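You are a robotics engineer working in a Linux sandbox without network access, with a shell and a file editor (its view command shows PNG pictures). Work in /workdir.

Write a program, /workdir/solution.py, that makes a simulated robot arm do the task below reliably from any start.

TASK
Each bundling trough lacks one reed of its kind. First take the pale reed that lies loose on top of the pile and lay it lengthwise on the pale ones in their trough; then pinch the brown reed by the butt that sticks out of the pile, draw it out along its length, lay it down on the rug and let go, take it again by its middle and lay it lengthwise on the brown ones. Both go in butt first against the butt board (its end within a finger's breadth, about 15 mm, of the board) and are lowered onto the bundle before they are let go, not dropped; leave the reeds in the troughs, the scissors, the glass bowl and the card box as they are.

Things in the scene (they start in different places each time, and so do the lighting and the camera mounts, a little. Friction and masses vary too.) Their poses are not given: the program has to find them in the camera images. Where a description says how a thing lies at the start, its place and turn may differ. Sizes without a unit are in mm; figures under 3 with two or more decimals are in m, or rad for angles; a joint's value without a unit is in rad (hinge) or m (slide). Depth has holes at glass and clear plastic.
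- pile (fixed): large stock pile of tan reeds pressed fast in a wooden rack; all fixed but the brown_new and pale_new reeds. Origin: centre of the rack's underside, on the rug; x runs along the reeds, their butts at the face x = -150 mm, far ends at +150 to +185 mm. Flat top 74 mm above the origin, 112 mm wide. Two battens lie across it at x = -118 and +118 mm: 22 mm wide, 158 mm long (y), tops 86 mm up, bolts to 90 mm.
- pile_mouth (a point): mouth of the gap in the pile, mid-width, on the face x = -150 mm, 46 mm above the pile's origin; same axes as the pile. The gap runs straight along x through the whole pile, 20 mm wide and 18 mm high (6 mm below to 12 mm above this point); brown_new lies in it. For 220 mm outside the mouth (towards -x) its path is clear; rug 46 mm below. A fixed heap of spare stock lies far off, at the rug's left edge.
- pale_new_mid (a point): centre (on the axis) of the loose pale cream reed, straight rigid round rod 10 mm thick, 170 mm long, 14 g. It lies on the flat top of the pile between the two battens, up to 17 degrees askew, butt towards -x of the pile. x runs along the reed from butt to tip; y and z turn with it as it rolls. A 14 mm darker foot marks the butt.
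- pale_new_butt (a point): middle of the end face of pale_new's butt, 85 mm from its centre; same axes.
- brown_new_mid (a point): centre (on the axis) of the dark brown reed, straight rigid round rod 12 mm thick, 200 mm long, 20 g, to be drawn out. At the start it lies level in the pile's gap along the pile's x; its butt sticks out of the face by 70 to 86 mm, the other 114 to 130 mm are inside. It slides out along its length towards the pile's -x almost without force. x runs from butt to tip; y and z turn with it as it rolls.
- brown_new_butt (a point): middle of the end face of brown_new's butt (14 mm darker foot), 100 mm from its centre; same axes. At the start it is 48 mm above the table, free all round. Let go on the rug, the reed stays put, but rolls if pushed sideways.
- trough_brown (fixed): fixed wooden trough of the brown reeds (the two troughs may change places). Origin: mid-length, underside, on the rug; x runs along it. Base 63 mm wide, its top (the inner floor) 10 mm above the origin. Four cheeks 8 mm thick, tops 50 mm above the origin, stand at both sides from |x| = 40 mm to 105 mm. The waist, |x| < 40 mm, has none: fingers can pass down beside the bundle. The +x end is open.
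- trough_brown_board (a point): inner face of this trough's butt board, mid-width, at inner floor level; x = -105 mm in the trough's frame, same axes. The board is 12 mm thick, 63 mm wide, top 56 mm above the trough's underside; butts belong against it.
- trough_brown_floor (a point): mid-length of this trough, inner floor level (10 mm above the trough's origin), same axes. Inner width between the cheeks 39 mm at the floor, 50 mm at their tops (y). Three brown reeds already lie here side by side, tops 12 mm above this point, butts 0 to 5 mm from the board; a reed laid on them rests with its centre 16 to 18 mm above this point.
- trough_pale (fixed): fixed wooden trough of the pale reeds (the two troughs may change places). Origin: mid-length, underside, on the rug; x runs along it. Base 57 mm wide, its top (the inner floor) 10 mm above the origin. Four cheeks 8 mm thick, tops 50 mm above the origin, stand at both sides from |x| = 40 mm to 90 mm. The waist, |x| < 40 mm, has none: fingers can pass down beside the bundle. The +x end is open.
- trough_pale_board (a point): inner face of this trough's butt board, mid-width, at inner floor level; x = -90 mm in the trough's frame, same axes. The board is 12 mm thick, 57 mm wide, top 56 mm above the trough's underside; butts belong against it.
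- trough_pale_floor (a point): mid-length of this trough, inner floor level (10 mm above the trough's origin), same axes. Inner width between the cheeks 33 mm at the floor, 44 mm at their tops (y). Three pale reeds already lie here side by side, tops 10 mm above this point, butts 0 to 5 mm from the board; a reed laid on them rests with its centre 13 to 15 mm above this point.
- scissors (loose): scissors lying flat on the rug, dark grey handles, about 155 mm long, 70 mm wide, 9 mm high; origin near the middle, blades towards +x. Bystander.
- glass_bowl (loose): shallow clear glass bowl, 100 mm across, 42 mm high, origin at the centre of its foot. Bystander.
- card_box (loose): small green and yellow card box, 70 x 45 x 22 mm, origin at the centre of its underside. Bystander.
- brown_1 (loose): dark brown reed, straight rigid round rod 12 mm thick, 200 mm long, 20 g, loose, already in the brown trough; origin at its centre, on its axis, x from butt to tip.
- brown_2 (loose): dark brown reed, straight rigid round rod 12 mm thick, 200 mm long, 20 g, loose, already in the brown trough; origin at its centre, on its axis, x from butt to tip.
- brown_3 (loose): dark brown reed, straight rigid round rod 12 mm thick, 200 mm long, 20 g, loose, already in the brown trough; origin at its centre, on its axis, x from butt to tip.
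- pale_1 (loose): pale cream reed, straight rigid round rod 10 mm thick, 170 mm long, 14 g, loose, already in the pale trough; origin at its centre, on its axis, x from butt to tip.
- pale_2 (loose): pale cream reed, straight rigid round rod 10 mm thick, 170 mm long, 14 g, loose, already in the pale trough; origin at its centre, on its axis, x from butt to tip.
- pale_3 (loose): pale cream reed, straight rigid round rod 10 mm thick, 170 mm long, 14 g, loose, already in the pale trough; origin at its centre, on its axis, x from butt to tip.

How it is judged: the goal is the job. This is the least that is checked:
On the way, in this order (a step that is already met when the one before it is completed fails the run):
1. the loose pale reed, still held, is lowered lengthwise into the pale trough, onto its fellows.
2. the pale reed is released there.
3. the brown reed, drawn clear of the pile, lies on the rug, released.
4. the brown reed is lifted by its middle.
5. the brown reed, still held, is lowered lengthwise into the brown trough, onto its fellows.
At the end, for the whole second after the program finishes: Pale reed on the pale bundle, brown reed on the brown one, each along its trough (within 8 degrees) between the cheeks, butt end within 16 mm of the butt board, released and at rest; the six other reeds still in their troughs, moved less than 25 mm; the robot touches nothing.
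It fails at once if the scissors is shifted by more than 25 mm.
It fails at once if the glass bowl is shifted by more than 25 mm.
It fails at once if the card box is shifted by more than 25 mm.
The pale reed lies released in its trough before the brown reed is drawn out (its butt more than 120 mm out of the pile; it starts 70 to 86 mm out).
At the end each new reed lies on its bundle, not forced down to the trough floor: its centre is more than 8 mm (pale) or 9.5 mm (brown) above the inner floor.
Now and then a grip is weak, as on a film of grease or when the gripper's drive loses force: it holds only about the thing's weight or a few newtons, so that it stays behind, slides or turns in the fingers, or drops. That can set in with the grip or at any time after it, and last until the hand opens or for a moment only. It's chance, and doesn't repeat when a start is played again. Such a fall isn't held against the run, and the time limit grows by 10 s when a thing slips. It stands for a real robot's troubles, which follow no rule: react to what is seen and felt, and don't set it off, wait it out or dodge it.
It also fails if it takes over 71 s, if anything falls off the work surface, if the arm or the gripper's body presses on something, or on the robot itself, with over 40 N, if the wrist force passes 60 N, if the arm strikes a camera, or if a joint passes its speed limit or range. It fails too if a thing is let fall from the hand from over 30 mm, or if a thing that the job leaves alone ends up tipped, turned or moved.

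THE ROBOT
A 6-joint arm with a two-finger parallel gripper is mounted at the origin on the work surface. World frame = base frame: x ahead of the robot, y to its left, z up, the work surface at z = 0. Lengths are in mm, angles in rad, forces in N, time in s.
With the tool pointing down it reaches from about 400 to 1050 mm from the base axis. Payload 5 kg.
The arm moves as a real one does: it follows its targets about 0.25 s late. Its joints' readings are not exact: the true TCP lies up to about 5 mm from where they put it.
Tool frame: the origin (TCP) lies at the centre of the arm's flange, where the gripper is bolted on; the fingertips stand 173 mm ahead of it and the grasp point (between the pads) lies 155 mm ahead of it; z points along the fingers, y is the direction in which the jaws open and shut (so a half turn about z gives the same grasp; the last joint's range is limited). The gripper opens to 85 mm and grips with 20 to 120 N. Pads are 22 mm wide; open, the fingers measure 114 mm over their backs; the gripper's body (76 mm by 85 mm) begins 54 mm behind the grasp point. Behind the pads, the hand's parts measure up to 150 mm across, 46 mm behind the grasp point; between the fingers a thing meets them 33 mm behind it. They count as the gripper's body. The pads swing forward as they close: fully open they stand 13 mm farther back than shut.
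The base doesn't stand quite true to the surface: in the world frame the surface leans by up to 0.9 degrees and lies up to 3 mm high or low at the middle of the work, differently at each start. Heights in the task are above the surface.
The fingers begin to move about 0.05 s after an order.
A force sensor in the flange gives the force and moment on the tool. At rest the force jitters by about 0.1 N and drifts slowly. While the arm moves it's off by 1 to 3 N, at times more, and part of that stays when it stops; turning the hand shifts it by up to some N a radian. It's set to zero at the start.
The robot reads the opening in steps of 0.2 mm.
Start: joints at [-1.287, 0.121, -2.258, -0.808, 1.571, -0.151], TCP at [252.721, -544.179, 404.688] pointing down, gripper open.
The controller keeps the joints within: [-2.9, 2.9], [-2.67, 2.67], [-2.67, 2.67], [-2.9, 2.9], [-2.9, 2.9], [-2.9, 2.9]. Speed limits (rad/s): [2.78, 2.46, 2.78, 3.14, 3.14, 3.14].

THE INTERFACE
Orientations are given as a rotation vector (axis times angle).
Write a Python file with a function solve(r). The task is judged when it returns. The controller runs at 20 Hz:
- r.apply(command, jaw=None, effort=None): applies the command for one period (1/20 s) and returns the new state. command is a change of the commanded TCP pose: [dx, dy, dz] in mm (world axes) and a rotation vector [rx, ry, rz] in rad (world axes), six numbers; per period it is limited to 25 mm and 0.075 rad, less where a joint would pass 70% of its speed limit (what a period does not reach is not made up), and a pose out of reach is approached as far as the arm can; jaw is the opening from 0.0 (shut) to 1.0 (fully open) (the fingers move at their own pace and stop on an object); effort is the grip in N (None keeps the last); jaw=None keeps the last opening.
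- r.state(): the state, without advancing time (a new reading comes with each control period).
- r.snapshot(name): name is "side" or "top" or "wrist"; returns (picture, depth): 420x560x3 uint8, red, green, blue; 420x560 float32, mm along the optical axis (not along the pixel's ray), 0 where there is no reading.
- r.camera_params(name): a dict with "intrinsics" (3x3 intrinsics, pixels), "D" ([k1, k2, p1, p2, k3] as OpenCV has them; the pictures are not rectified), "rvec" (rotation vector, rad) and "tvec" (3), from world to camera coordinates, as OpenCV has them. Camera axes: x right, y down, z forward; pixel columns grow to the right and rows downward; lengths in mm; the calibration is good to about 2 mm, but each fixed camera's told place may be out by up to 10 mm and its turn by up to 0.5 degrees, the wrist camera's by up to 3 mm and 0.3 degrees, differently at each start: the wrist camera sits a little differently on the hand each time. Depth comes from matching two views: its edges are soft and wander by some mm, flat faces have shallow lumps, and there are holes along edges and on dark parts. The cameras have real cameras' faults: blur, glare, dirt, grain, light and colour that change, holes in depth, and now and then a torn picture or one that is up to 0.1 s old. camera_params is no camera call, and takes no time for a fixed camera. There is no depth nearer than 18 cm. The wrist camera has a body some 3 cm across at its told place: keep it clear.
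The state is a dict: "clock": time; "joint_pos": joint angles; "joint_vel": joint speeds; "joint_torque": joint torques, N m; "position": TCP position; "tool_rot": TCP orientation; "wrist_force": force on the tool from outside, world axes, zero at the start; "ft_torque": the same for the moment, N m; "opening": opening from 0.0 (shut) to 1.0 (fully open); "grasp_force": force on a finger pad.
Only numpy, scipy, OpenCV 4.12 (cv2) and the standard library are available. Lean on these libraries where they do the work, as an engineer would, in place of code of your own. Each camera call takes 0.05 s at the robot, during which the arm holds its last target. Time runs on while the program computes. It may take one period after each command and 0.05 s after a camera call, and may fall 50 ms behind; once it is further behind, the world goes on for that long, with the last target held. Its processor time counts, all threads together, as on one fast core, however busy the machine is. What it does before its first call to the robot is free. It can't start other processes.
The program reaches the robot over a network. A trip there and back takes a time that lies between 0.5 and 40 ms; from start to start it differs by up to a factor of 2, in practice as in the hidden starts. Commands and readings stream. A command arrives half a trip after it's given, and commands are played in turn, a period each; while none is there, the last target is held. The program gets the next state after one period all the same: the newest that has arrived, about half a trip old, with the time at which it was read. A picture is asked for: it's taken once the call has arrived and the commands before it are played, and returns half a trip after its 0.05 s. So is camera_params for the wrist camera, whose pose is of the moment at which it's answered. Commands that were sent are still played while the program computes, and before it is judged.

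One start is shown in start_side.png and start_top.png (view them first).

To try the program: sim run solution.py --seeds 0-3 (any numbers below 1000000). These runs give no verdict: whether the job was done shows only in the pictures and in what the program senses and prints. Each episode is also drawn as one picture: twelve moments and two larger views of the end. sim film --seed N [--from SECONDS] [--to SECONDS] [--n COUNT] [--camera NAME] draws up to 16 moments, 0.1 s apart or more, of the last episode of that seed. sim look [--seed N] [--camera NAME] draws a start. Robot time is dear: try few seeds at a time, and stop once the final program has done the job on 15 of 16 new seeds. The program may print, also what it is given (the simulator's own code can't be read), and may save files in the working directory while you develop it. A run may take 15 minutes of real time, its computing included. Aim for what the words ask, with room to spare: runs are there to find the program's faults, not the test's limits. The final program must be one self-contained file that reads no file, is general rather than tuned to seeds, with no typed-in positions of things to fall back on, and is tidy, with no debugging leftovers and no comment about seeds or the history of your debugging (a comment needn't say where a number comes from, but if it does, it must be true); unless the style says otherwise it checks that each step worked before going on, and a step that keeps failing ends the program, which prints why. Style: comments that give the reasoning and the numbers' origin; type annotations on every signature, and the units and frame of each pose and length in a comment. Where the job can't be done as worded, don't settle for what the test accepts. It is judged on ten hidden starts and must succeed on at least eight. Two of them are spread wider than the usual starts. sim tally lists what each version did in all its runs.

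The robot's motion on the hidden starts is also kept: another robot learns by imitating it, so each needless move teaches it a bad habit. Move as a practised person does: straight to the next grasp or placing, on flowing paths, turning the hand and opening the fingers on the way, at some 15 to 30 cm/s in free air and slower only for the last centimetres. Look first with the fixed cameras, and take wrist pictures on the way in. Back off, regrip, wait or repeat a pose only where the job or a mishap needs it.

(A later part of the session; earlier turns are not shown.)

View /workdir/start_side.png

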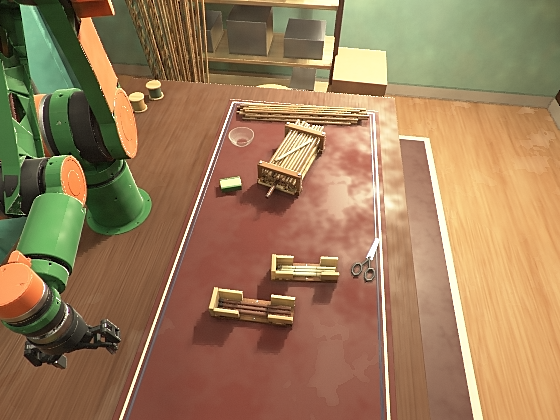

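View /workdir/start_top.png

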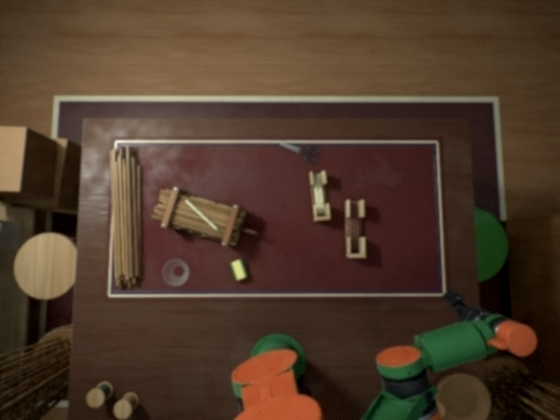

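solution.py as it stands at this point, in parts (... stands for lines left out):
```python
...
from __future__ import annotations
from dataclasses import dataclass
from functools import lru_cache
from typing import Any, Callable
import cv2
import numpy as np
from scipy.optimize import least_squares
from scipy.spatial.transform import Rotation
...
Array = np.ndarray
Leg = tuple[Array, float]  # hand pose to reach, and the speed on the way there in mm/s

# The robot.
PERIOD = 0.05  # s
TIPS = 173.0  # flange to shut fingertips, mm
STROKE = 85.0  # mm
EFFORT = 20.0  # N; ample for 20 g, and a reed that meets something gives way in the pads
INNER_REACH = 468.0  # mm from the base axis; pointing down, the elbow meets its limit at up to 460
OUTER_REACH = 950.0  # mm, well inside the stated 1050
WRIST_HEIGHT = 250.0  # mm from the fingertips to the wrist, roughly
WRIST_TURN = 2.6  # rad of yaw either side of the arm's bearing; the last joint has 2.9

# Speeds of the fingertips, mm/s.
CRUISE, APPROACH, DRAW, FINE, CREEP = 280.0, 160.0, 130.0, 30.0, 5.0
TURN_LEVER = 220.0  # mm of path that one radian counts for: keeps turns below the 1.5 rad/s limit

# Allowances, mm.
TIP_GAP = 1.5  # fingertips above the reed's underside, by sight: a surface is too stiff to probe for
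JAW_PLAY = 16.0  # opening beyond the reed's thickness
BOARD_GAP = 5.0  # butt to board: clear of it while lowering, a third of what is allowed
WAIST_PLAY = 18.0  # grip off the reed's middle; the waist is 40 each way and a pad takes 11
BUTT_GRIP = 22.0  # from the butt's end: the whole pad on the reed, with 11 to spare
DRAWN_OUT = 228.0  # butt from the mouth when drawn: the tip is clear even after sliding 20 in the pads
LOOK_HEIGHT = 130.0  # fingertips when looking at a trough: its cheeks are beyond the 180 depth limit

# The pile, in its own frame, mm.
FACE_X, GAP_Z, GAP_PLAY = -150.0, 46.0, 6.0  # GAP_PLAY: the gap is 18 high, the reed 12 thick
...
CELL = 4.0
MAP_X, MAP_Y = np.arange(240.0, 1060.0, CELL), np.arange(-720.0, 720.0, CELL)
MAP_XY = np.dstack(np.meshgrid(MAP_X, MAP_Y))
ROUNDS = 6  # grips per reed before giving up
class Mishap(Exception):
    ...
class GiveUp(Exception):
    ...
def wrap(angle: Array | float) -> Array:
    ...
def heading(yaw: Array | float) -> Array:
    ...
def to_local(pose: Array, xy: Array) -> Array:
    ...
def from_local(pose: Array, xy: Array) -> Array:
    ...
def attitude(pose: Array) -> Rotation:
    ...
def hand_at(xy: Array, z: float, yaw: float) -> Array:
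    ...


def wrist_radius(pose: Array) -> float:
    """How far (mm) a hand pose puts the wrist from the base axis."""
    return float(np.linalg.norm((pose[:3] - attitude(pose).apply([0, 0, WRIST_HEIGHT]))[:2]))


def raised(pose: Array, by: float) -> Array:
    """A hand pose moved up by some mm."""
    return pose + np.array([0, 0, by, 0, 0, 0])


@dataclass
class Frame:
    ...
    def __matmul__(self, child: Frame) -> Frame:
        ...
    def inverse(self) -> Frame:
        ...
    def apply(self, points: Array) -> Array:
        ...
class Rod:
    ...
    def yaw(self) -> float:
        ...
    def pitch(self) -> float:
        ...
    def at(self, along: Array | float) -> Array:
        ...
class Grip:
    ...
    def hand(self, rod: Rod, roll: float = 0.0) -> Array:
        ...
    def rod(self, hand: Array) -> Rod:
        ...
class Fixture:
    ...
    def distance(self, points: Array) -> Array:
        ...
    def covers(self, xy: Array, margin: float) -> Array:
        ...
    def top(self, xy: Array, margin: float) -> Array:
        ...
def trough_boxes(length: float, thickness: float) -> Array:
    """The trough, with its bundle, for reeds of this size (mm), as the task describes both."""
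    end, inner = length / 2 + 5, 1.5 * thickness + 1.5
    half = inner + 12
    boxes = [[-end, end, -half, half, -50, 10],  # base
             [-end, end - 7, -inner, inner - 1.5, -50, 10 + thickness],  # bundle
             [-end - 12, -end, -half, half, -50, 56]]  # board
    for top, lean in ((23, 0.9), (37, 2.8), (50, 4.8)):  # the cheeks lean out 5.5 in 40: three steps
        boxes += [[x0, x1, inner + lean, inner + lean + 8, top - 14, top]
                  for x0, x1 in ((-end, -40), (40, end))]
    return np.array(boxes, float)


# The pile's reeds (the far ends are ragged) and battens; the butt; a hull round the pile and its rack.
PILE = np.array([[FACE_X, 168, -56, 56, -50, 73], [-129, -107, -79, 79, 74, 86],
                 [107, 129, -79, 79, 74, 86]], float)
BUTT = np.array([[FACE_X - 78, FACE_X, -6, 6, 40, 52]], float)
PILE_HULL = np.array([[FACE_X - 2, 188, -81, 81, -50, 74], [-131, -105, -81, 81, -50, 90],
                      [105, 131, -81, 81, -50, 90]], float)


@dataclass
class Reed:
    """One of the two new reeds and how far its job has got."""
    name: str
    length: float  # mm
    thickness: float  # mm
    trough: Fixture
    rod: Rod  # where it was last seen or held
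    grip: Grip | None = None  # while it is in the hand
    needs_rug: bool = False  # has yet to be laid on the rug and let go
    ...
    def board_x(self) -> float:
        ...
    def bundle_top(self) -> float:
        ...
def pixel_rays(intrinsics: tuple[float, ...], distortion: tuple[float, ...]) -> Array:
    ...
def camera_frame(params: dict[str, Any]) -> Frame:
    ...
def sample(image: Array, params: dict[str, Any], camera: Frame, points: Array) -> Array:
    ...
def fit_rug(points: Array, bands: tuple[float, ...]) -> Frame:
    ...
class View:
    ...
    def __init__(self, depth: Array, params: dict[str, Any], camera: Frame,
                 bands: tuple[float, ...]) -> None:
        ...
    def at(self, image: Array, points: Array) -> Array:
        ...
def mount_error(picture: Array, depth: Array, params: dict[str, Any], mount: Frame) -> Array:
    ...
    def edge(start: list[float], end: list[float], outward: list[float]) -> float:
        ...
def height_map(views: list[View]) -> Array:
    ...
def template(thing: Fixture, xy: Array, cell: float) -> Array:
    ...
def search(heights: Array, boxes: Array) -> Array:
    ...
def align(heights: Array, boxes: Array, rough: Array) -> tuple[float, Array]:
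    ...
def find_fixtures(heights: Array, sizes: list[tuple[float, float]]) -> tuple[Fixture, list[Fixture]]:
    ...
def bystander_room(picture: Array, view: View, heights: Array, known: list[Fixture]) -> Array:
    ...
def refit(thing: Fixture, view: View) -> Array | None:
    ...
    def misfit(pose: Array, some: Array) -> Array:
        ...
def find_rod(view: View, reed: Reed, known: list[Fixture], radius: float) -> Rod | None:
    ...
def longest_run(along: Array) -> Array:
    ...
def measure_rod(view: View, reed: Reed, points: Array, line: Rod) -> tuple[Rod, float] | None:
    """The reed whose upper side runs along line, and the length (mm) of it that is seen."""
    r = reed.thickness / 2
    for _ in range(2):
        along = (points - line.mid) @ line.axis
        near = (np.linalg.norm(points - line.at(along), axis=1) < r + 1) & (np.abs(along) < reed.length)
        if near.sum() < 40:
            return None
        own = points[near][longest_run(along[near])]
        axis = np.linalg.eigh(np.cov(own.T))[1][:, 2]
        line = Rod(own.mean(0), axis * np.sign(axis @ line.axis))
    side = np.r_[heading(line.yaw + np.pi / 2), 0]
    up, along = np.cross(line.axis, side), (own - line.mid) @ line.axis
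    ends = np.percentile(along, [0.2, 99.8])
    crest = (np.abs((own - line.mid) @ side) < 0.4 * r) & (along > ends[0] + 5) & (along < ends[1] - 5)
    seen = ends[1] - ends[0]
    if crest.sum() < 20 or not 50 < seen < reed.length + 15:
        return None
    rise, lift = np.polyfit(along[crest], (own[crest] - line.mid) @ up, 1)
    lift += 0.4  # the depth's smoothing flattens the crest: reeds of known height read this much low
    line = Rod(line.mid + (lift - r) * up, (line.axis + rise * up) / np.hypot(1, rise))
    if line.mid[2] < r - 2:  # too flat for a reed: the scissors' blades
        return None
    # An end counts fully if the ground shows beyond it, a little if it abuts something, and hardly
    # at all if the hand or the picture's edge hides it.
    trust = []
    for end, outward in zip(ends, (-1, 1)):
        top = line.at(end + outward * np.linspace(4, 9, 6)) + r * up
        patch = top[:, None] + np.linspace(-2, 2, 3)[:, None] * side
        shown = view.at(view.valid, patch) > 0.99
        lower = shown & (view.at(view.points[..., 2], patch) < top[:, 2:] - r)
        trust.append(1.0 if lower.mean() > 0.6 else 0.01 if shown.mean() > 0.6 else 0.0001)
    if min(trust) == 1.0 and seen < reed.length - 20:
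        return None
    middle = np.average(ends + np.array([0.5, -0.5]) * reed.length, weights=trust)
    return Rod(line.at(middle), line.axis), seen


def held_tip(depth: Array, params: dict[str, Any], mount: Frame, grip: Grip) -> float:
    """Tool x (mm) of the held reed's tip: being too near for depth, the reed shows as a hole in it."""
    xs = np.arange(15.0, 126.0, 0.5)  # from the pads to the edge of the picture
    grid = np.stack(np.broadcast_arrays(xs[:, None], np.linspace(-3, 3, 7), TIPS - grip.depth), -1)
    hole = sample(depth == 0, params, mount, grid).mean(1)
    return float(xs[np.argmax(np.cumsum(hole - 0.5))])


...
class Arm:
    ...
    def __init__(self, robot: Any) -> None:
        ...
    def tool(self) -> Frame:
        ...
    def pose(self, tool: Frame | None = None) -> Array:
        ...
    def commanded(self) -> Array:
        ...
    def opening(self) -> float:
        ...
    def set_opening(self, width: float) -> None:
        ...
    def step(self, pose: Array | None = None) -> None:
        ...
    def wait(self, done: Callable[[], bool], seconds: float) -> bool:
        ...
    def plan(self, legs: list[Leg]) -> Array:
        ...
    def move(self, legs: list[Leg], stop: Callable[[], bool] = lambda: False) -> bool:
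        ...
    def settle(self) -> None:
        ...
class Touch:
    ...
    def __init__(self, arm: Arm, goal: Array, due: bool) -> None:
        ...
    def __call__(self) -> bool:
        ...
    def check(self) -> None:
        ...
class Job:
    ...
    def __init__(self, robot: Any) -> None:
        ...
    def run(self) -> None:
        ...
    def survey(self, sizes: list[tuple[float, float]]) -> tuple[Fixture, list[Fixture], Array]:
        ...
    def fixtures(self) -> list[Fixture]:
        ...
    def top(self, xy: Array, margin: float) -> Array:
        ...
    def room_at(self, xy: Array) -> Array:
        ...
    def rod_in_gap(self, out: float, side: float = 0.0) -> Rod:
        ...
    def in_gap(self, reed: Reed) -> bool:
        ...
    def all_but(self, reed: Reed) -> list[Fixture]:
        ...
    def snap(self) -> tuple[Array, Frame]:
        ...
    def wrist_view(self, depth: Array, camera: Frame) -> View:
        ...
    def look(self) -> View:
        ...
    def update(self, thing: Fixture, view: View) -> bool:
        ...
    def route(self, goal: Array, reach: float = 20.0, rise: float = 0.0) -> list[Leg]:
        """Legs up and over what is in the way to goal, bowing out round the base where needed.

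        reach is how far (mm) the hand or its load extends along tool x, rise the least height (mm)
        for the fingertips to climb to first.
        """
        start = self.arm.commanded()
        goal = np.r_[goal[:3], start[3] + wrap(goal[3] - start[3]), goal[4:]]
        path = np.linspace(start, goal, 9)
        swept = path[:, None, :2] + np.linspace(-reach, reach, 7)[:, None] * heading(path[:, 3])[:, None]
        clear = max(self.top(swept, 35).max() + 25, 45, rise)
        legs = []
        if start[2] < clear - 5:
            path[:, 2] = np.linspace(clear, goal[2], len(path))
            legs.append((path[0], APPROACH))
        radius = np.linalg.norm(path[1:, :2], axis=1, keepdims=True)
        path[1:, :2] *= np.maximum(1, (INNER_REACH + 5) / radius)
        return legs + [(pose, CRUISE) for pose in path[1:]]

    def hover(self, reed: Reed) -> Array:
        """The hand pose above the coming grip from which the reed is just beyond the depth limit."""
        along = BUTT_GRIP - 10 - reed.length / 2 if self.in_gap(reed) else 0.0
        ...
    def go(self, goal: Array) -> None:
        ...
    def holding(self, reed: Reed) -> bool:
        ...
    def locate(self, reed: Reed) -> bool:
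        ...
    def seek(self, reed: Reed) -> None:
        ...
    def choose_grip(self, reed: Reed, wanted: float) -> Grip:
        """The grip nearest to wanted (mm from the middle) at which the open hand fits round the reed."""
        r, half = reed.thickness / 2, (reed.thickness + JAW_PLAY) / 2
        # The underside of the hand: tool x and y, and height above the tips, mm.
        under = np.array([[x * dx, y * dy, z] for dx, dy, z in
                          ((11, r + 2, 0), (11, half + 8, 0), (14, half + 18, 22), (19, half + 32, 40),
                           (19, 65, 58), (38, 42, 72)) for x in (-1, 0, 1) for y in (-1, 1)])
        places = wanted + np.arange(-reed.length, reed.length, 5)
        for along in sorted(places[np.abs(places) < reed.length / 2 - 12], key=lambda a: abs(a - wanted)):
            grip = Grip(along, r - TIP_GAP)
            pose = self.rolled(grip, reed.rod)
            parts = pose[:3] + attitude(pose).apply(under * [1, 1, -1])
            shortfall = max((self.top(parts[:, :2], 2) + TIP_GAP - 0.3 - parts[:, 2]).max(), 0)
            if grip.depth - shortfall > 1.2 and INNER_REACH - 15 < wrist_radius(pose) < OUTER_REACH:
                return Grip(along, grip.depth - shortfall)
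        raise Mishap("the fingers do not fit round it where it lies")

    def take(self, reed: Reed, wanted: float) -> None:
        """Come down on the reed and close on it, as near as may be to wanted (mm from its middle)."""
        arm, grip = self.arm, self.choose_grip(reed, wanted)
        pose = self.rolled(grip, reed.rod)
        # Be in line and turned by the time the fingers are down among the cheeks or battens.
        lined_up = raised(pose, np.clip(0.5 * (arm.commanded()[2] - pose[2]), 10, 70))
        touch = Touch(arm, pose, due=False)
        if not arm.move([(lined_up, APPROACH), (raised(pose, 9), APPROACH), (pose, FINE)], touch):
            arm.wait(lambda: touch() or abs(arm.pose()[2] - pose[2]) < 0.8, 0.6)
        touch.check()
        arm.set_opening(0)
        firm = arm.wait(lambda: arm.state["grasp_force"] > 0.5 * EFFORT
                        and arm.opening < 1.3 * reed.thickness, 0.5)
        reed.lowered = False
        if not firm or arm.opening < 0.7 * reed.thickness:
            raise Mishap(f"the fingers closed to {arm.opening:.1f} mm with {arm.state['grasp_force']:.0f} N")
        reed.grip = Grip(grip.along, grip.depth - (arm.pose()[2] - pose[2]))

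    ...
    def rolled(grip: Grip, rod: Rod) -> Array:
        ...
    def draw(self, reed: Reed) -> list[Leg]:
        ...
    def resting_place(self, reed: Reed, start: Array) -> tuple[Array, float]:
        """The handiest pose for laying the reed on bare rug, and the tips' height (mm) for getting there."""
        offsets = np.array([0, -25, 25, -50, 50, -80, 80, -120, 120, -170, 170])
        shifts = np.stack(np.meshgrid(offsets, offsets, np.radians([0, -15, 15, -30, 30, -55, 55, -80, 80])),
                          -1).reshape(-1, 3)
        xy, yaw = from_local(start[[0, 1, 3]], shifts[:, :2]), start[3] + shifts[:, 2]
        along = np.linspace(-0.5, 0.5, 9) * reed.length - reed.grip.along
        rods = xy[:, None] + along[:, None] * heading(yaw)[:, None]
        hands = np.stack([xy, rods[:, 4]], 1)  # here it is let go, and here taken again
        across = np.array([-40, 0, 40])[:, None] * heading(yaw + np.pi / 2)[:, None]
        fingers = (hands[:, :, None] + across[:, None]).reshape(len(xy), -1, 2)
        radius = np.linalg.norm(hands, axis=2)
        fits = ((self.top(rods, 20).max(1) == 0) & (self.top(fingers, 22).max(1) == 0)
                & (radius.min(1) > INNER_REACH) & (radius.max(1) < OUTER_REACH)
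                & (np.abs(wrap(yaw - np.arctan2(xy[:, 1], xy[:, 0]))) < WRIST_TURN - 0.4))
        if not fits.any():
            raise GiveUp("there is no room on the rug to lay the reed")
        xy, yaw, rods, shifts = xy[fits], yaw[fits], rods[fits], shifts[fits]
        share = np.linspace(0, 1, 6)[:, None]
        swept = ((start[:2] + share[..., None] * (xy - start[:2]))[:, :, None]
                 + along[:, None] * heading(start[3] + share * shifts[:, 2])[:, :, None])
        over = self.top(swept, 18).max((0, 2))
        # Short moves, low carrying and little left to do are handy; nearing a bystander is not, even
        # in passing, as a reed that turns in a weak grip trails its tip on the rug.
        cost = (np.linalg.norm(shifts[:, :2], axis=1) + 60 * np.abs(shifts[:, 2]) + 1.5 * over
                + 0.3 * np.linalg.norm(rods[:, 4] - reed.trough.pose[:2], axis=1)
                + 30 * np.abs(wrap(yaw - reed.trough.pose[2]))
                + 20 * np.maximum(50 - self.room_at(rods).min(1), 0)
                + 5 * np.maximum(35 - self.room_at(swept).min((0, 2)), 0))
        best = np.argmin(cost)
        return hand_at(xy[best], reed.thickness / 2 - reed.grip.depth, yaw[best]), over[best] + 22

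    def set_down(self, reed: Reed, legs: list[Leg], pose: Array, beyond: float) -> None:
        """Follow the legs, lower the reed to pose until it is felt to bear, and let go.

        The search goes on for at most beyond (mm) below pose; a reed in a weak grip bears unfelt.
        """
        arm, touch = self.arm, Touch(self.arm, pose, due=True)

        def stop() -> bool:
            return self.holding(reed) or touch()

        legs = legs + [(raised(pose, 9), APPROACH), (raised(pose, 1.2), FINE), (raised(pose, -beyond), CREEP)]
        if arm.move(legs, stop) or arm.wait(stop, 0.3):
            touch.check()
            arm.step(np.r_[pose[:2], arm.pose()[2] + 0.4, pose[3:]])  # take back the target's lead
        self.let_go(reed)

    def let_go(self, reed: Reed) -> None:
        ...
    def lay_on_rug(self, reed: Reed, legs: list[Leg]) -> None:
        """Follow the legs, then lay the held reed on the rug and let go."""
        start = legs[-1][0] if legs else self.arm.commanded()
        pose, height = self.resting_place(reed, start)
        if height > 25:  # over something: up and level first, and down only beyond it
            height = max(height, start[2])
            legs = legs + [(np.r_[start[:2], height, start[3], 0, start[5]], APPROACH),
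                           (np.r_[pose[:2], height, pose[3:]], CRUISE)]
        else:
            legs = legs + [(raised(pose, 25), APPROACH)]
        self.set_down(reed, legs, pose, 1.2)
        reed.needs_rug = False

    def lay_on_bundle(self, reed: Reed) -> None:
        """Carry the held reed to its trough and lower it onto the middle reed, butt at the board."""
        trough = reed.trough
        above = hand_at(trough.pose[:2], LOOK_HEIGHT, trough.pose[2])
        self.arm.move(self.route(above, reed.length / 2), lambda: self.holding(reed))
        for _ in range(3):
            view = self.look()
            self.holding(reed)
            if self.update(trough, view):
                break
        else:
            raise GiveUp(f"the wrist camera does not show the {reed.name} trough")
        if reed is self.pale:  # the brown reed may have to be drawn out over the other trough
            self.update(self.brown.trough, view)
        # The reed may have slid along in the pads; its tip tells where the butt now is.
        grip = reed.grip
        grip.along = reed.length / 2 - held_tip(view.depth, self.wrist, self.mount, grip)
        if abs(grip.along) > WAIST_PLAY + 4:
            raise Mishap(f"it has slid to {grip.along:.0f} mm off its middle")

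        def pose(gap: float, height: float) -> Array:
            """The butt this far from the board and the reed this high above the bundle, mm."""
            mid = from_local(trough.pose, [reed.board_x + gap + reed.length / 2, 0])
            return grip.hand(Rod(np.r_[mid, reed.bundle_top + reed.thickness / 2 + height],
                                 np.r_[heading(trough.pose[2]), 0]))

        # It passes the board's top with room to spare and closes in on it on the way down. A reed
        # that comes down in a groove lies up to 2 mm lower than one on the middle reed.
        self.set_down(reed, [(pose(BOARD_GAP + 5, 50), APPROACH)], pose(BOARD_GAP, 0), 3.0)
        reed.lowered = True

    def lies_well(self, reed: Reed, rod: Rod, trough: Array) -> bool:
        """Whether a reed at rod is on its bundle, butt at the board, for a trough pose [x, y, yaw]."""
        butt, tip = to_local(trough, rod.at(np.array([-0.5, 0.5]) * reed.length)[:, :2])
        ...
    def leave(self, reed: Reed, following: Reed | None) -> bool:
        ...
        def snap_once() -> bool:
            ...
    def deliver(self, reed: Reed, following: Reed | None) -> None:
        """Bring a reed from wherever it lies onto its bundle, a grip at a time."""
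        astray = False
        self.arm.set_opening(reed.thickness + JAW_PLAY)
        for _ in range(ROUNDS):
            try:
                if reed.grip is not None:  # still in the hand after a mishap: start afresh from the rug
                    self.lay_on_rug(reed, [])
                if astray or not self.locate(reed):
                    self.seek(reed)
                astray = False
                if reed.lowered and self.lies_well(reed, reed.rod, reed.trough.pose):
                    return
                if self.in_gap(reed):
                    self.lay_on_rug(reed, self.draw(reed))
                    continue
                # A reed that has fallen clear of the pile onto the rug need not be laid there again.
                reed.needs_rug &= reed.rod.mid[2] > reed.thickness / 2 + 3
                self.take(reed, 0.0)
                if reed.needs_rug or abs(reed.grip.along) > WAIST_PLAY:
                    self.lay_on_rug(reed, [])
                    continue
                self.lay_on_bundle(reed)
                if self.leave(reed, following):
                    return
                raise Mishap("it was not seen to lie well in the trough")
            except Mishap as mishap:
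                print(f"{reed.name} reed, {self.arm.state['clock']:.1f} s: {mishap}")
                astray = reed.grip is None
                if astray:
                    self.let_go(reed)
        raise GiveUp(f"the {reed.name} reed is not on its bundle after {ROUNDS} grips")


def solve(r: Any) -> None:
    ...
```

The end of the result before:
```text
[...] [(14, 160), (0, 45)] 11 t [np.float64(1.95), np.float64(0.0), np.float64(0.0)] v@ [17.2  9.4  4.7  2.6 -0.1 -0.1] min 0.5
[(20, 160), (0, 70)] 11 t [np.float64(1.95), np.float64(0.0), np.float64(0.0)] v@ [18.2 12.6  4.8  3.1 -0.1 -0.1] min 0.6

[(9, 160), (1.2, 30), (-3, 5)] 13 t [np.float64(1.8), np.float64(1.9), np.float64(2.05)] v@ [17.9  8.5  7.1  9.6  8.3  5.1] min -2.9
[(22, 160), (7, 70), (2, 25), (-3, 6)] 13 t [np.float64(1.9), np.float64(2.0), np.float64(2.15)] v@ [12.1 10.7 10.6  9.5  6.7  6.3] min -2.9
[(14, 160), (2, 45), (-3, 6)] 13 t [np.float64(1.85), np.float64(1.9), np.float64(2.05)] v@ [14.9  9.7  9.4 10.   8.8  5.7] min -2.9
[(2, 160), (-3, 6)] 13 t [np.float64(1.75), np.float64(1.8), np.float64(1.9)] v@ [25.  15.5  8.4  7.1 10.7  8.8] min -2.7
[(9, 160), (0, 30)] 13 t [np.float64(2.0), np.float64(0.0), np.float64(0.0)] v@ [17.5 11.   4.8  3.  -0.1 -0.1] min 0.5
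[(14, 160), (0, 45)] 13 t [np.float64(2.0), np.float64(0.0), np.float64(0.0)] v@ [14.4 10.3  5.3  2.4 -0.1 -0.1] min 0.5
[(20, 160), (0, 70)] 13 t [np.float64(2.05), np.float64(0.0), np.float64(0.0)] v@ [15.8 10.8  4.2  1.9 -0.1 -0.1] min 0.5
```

```bash
cd /workdir; cat > ed.py <<'E'
s=open('solution.py').read()
def rep(a,b):
    global s
    assert s.count(a)==1,(s.count(a),a); s=s.replace(a,b)
def between(a,b,new):
    global s
    i=s.index(a); j=s.index(b,i); s=s[:i]+new+s[j:]
def save(): open('solution.py','w').write(s)
E
python3 - <<'E'
exec(open('ed.py').read())
rep("INNER_REACH = 468.0  # mm from the base axis; pointing down, the elbow meets its limit at up to 460",
    "INNER_REACH = 468.0  # wrist to base axis, mm; by the joint readings the elbow's limit is met at up to 460")
rep("WRIST_HEIGHT = 250.0  # mm from the fingertips to the wrist, roughly","WRIST_HEIGHT = 231.0  # fingertips to the wrist's centre, mm: 58 behind the flange, by the joint readings")
between("    # An end counts fully","def held_tip(",'''    # The reed's length places its middle from either true end, one beyond which the ground shows.
    middles = []
    for end, outward in zip(ends, (-1, 1)):
        top = line.at(end + outward * np.linspace(4, 9, 6)) + r * up
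        patch = top[:, None] + np.linspace(-2, 2, 3)[:, None] * side
        lower = (view.at(view.valid, patch) > 0.99) & (view.at(view.points[..., 2], patch) < top[:, 2:] - r)
        if lower.mean() > 0.6:
            middles.append(end - outward * reed.length / 2)
    if len(middles) == 2 and seen < reed.length - 20:
        return None
    if not middles:  # both ends hidden: as near to where it was as what is seen allows
        middles = [np.clip((reed.rod.mid - line.mid) @ line.axis,
                           ends[1] - reed.length / 2, ends[0] + reed.length / 2)]
    return Rod(line.at(np.mean(middles)), line.axis), seen


''')
rep('''def raised(''','''def bowed(start: Array, goal: Array, speed: float) -> list[Leg]:
    """Legs straight from one hand pose to another, bowing out round the base where that is too near."""
    path = np.linspace(start, np.r_[goal[:3], start[3] + wrap(goal[3] - start[3]), goal[4:]], 9)[1:]
    for pose in path:
        pose[:2] *= 1 + max(INNER_REACH - wrist_radius(pose), 0) / np.linalg.norm(pose[:2])
    return [(pose, speed) for pose in path]


def hand_underside(thickness: float) -> Array:
    """Points under the hand when open for a reed this thick: tool x and y, and height above the tips, mm."""
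    half = (thickness + JAW_PLAY) / 2
    outline = ((11, thickness / 2 + 2, 0), (11, half + 8, 0), (14, half + 18, 22), (19, half + 32, 40),
               (19, 65, 58), (38, 42, 72))  # pads, fingers, knuckles, body
    return np.array([[x * dx, y * dy, z] for dx, dy, z in outline for x in (-1, 0, 1) for y in (-1, 1)])


def raised(''')
between("        start = self.arm.commanded()\n        goal = np.r_","    def go(",'''        start = self.arm.commanded()
        path = np.array([start] + [pose for pose, _ in bowed(start, goal, CRUISE)])
        swept = path[:, None, :2] + np.linspace(-reach, reach, 7)[:, None] * heading(path[:, 3])[:, None]
        clear = max(self.top(swept, 35).max() + 25, 45, rise)
        if start[2] > clear - 5:
            return bowed(start, goal, CRUISE)
        risen = raised(start, clear - start[2])
        return [(risen, APPROACH), *bowed(risen, goal, CRUISE)]

    def hover(self, reed: Reed) -> Array:
        """The hand pose above the coming grip from which the reed is just beyond the depth limit."""
        along = BUTT_GRIP - 10 - reed.length / 2 if self.in_gap(reed) else 0.0
        above = Rod(reed.rod.at(along) + [0, 0, 88], np.r_[heading(reed.rod.yaw), 0])
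        return self.rolled(Grip(0.0, 0.0), above)

''')
rep("Legs up and over what is in the way to goal, bowing out round the base where needed.","Legs up and over what is in the way to goal.")
between("        r, half = reed.thickness / 2, (reed","        places = wanted","        r, under = reed.thickness / 2, hand_underside(reed.thickness)\n")
between("        offsets = np.array([0, -25","        share = np.linspace",'''        offsets, turns = np.arange(-180, 181, 20), np.radians(np.arange(-90, 91, 15))
        shifts = np.stack(np.meshgrid(offsets, offsets, turns), -1).reshape(-1, 3)
        xy, yaw = from_local(start[[0, 1, 3]], shifts[:, :2]), start[3] + shifts[:, 2]
        along = np.linspace(-0.5, 0.5, 7) * reed.length - reed.grip.along
        rods = xy[:, None] + along[:, None] * heading(yaw)[:, None]
        middle = rods[:, 3]
        # Short moves and little left to do are handy; nearing a bystander is not.
        cost = (np.linalg.norm(shifts[:, :2], axis=1) + 60 * np.abs(shifts[:, 2])
                + 0.3 * np.linalg.norm(middle - reed.trough.pose[:2], axis=1)
                + 30 * np.abs(wrap(yaw - reed.trough.pose[2]))
                + 20 * np.maximum(55 - self.room_at(rods).min(1), 0))
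        radius = np.linalg.norm([xy, middle], axis=2)
        good = np.flatnonzero((radius.min(0) > INNER_REACH) & (radius.max(0) < OUTER_REACH)
                              & (np.abs(wrap(yaw - np.arctan2(xy[:, 1], xy[:, 0]))) < WRIST_TURN - 0.4))
        good = good[self.top(rods[good], 20).max(1) == 0]
        good = good[np.argsort(cost[good])[:300]]
        # The hand must fit both where it lets go and where it takes the reed again.
        under = hand_underside(reed.thickness)
        parts = (under[:, :1] * heading(yaw[good])[:, None] + under[:, 1:2] * heading(yaw[good] + np.pi / 2)[:, None])
        hands = np.array([xy[good], middle[good]])[:, :, None] + parts
        good = good[(self.top(hands, 10) <= under[:, 2]).all((0, 2))]
        if not len(good):
            raise GiveUp("there is no room on the rug to lay the reed")
        xy, yaw, shifts, cost = xy[good], yaw[good], shifts[good], cost[good]
''')
between("        # Short moves, low carrying","        return hand_at(xy[best]",'''        # Carry it low, and not over a bystander: a reed that turns in a weak grip trails on the rug.
        best = np.argmin(cost + 1.5 * over + 5 * np.maximum(35 - self.room_at(swept).min((0, 2)), 0))
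''')
between("            height = max(height, start[2])","        self.set_down(reed, legs, pose, 1.2)",'''            height = max(height, start[2])
            risen = np.r_[start[:2], height, start[3], 0, start[5]]
            legs = legs + [(risen, APPROACH), *bowed(risen, raised(pose, height - pose[2]), 1.3 * APPROACH)]
        else:
            legs = legs + bowed(start, raised(pose, 25), APPROACH)
''')
rep("(raised(pose, 9), APPROACH), (raised(pose, 1.2), FINE)","(raised(pose, 9), APPROACH), (raised(pose, 2), FINE)")
rep("arm.pose()[2] + 0.4, pose[3:]","arm.pose()[2] + 0.7, pose[3:]")
rep("self.set_down(reed, legs, pose, 1.2)","self.set_down(reed, legs, pose, 1.6)  # a little further and the fingertips would meet the rug")
rep("mid = from_local(trough.pose, [reed.board_x + gap + reed.length / 2, 0])","mid = from_local(trough.pose, [reed.board_x + gap + reed.length / 2, reed.thickness / 4])")
rep("""        # It passes the board's top with room to spare and closes in on it on the way down. A reed
        # that comes down in a groove lies up to 2 mm lower than one on the middle reed.
""","""        # It passes the board's top with room to spare and closes in on it on the way down. It is set
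        # on the middle reed's shoulder: on the crown it could balance and roll later, and right in the
        # groove the fingers would meet the bundle first.
""")
rep("pose(BOARD_GAP, 0), 3.0)","pose(BOARD_GAP, -0.4), 2.5)")
rep("BOARD_GAP = 5.0  # butt to board: clear of it while lowering, a third of what is allowed","BOARD_GAP = 6.0  # butt to board: clear of it while lowering, and well within the 15 allowed")
rep("""    needs_rug: bool = False""","""    taken_at: Array | None = None  # its centre (mm) when last gripped
    needs_rug: bool = False""")
rep("        reed.lowered = False\n","        reed.lowered, reed.taken_at = False, reed.rod.mid\n")
rep("""                astray = reed.grip is None
                if astray:
                    self.let_go(reed)
""","""                if reed.grip is None:
                    self.let_go(reed)
                    # Lost on the way, it may be anywhere below; otherwise it is about where it was.
                    astray = (not reed.lowered and reed.taken_at is not None
                              and np.linalg.norm(reed.rod.mid - reed.taken_at) > 30)
""")
save()
E
cat solution.py rec.py > dev.py; sim run dev.py --seeds 19,25,0,6,16,24 | grep -v drawn
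```

```text
seed 19: ran (30.11 s, 0.38 s of it while the program computed)
  peaks (forces smoothed over 0.04 s; joint_speed as a share of its limit): {'wrist_N': 13.05, 'joint_speed': 0.28}
  printed:
      0.5 __init__ [ 0.9  0.9 -0. ]
      4.5 locate True pale [604.5 202.8  79.3] yaw 43.5 pitch -0.1
      6.4 take along 0 depth 3.1 [604.6 202.9  76.2  43.5  -0.1  -0. ] Fz 2.2
     11.5 set_down along 0.0 [ 491.6 -341.6   21.5    9.5    0.     0. ] dz -0.2 maxFz 14.0
     14.0 lies_well True ends [  6.    5.3 176.    5.9] above floor 13.0
     14.4 locate True brown [536.2  90.7  45.9] yaw 51.8 pitch -0.2
     16.3 take along -78 depth 4.1 [488.2  29.3  41.9  51.9   0.   -0. ] Fz 0.1
     20.3 set_down along -78.0 [ 429.7 -238.     1.9    6.9    0.     0. ] dz -0.6 maxFz 10.7
     21.7 locate True brown [ 506.7 -228.8    6. ] yaw 6.9 pitch -0.0
     23.6 take along 0 depth 4.0 [ 506.9 -228.9    2.     6.9    0.    -0. ] Fz 2.5
     27.4 set_down along -1.0 [ 534.9 -123.4   23.6    2.2    0.     0. ] dz -0.6 maxFz 8.3
     28.8 lies_well True ends [  6.3   6.2 206.3   6.3] above floor 15.0
    Both reeds lie on their bundles.
    saved 21691 wrist pics 7 min q3 -2.649 weak at []
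seed 25: ran (30.87 s, 0.3 s of it while the program computed)
  peaks (forces smoothed over 0.04 s; joint_speed as a share of its limit): {'wrist_N': 10.88, 'joint_speed': 0.33}
  printed:
      0.6 __init__ [1.1 1.1 1. ]
      4.4 locate True pale [460.6 221.1  78.6] yaw 85.4 pitch 0.1
      6.2 take along 0 depth 2.9 [460.7 221.2  75.7  85.4   0.1  -0. ] Fz 5.0
     12.1 set_down along 0.5 [ 552.1 -440.4   21.7   -2.1    0.     0. ] dz -1.8 maxFz 5.2
     15.0 lies_well True ends [  4.8   4.8 174.8   5.1] above floor 11.8
     15.4 locate True brown [438.2  80.4  45.4] yaw 81.1 pitch -0.4
     17.4 take along -78 depth 4.1 [425.6   3.5  42.   81.6   0.   10.4] Fz 0.9
     20.4 set_down along -78.0 [ 441.7 -162.1    1.9   66.6    0.     0. ] dz -0.6 maxFz 11.9
     21.9 locate True brown [471.8 -90.5   6. ] yaw 66.6 pitch -0.0
     23.8 take along 0 depth 4.0 [472.  -90.4   1.9  66.6   0.   -0. ] Fz 4.9
     28.1 set_down along -0.5 [ 584.6 -300.7   23.6    1.2    0.     0. ] dz -0.8 maxFz 9.9
     29.6 lies_well True ends [  5.2   6.3 205.2   6.5] above floor 15.8
    Both reeds lie on their bundles.
    saved 7217 wrist pics 7 min q3 -2.627 weak at [6.5]
seed 0: ran (31.03 s, 0.39 s of it while the program computed)
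  peaks (forces smoothed over 0.04 s; joint_speed as a share of its limit): {'wrist_N': 14.29, 'joint_speed': 0.33}
  printed:
      0.6 __init__ [ 2.  -1.3  0.8]
      4.5 locate True pale [477.2 239.3  79.2] yaw 78.3 pitch -0.0
      6.6 take along 0 depth 3.0 [477.4 239.4  76.2  78.3   0.   -0. ] Fz 4.4
     11.1 set_down along 0.0 [ 560.6 -137.4   21.6   -1.6    0.     0. ] dz -0.1 maxFz 15.1
     13.7 lies_well True ends [  6.7   5.8 176.7   5.2] above floor 13.4
     14.0 locate True brown [501.6 117.4  45.9] yaw 95.7 pitch -0.1
     15.9 take along -78 depth 4.0 [509.4  39.9  42.   95.5   0.   -0. ] Fz -0.2
     20.2 set_down along -78.0 [540.3 -72.7   2.   35.5   0.    0. ] dz -0.7 maxFz 9.2
     21.8 locate True brown [604.6 -27.    5.9] yaw 35.7 pitch -0.1
     23.7 take along 0 depth 4.0 [604.8 -26.9   2.   35.7  -0.   -0. ] Fz 3.8
     28.3 set_down along -0.5 [ 482.1 -343.1   23.6   -7.3    0.     0. ] dz -0.1 maxFz 14.3
     29.7 lies_well True ends [  5.1   6.5 205.1   6.2] above floor 15.8
    Both reeds lie on their bundles.
    saved 18334 wrist pics 7 min q3 -2.620 weak at []
seed 6: ran (29.94 s, 0.31 s of it while the program computed)
  peaks (forces smoothed over 0.04 s; joint_speed as a share of its limit): {'wrist_N': 16.61, 'joint_speed': 0.32}
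  printed:
      0.5 __init__ [ 0.4 -1.5  1.8]
      4.3 locate True pale [679.8 157.   79.3] yaw 78.4 pitch -0.1
      6.3 take along 0 depth 3.0 [680.  157.2  76.3  78.4  -0.1  -0. ] Fz 4.4
     10.7 set_down along 0.0 [ 549.6 -189.2   21.6   -1.2    0.     0. ] dz 0.2 maxFz 17.6
     12.8 lies_well True ends [  5.2   5.2 175.2   5.3] above floor 13.2
     13.2 locate True brown [619.6  47.3  46. ] yaw 67.1 pitch -0.2
     15.1 take along -78 depth 4.0 [589.4 -24.4  42.   67.2   0.   -0. ] Fz 1.0
     19.2 set_down along -78.0 [ 525.4 -124.7    2.    22.2    0.     0. ] dz -0.7 maxFz 8.7
     20.8 locate True brown [598.7 -95.5   6.1] yaw 22.0 pitch -0.0
     22.6 take along 0 depth 4.0 [598.9 -95.5   2.1  22.    0.   -0. ] Fz 3.1
     27.2 set_down along -1.5 [ 451.6 -410.4   23.6    6.4    0.     0. ] dz 0.1 maxFz 13.8
     28.6 lies_well True ends [  2.9   6.2 202.9   6.5] above floor 16.1
    Both reeds lie on their bundles.
    saved 36044 wrist pics 7 min q3 -2.532 weak at []
seed 16: ran (30.02 s, 0.38 s of it while the program computed)
  peaks (forces smoothed over 0.04 s; joint_speed as a share of its limit): {'wrist_N': 11.69, 'joint_speed': 0.29}
  printed:
      0.5 __init__ [ 1.5 -0.3  2.2]
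      4.3 locate True pale [635.6 170.9  79. ] yaw 53.5 pitch 0.0
      6.4 take along 0 depth 2.8 [635.9 170.8  76.2  53.5   0.1  -0. ] Fz 3.7
     11.1 set_down along -1.5 [ 502.  -207.    21.8   -5.1    0.     0. ] dz -0.2 maxFz 13.6
     13.2 lies_well True ends [  5.2   0.2 175.2   0.2] above floor 15.1
     13.6 locate True brown [577.8  59.9  45.9] yaw 65.5 pitch -0.2
     15.7 take along -78 depth 3.8 [545.5 -11.   42.2  65.2   0.1  -0. ] Fz 0.6
     19.4 set_down along -78.0 [ 490.  -130.6    2.2   35.2    0.     0. ] dz -0.6 maxFz 6.4
     20.9 locate True brown [554.3 -85.8   6. ] yaw 35.1 pitch -0.0
     22.9 take along 0 depth 3.8 [554.7 -86.    2.3  35.    0.1  -0. ] Fz 2.8
     27.3 set_down along -0.5 [ 514.1 -327.8   23.8   11.4    0.     0. ] dz -0.2 maxFz 12.0
     28.7 lies_well True ends [  5.8   6.9 205.8   7. ] above floor 16.0
    Both reeds lie on their bundles.
    saved 3991 wrist pics 7 min q3 -2.581 weak at []
seed 24: ran (30.57 s, 0.36 s of it while the program computed)
  peaks (forces smoothed over 0.04 s; joint_speed as a share of its limit): {'wrist_N': 12.67, 'joint_speed': 0.31}
  printed:
      0.5 __init__ [-2.1  2.  -1. ]
      4.5 locate True pale [649.  202.4  78.7] yaw 84.0 pitch -0.0
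      6.5 take along 0 depth 2.8 [649.2 202.4  75.8  84.    0.   -0. ] Fz 4.2
     11.1 set_down along 0.0 [ 494.7 -156.1   21.8   -8.     0.     0. ] dz -0.0 maxFz 14.7
     13.3 lies_well True ends [  5.9   5.5 175.9   5.4] above floor 12.6
     13.8 locate True brown [616.9  78.5  45.5] yaw 72.1 pitch -0.3
     15.8 take along -78 depth 3.8 [593.    4.3  42.2  71.7   0.1  -0. ] Fz 0.4
     19.5 set_down along -78.0 [ 640.3 -170.6    2.2   71.7    0.     0. ] dz -0.5 maxFz 6.0
     20.9 locate True brown [665.  -97.5   6. ] yaw 71.8 pitch 0.0
     22.9 take along 0 depth 3.9 [665.2 -97.6   2.1  71.8   0.1  -0. ] Fz 3.2
     27.9 set_down along -1.5 [ 503.6 -449.4   23.7    2.4    0.     0. ] dz -0.1 maxFz 10.5
     29.3 lies_well True ends [  5.    6.4 205.    6.4] above floor 15.9
    Both reeds lie on their bundles.
    saved 425 wrist pics 7 min q3 -2.579 weak at []
6 run
```

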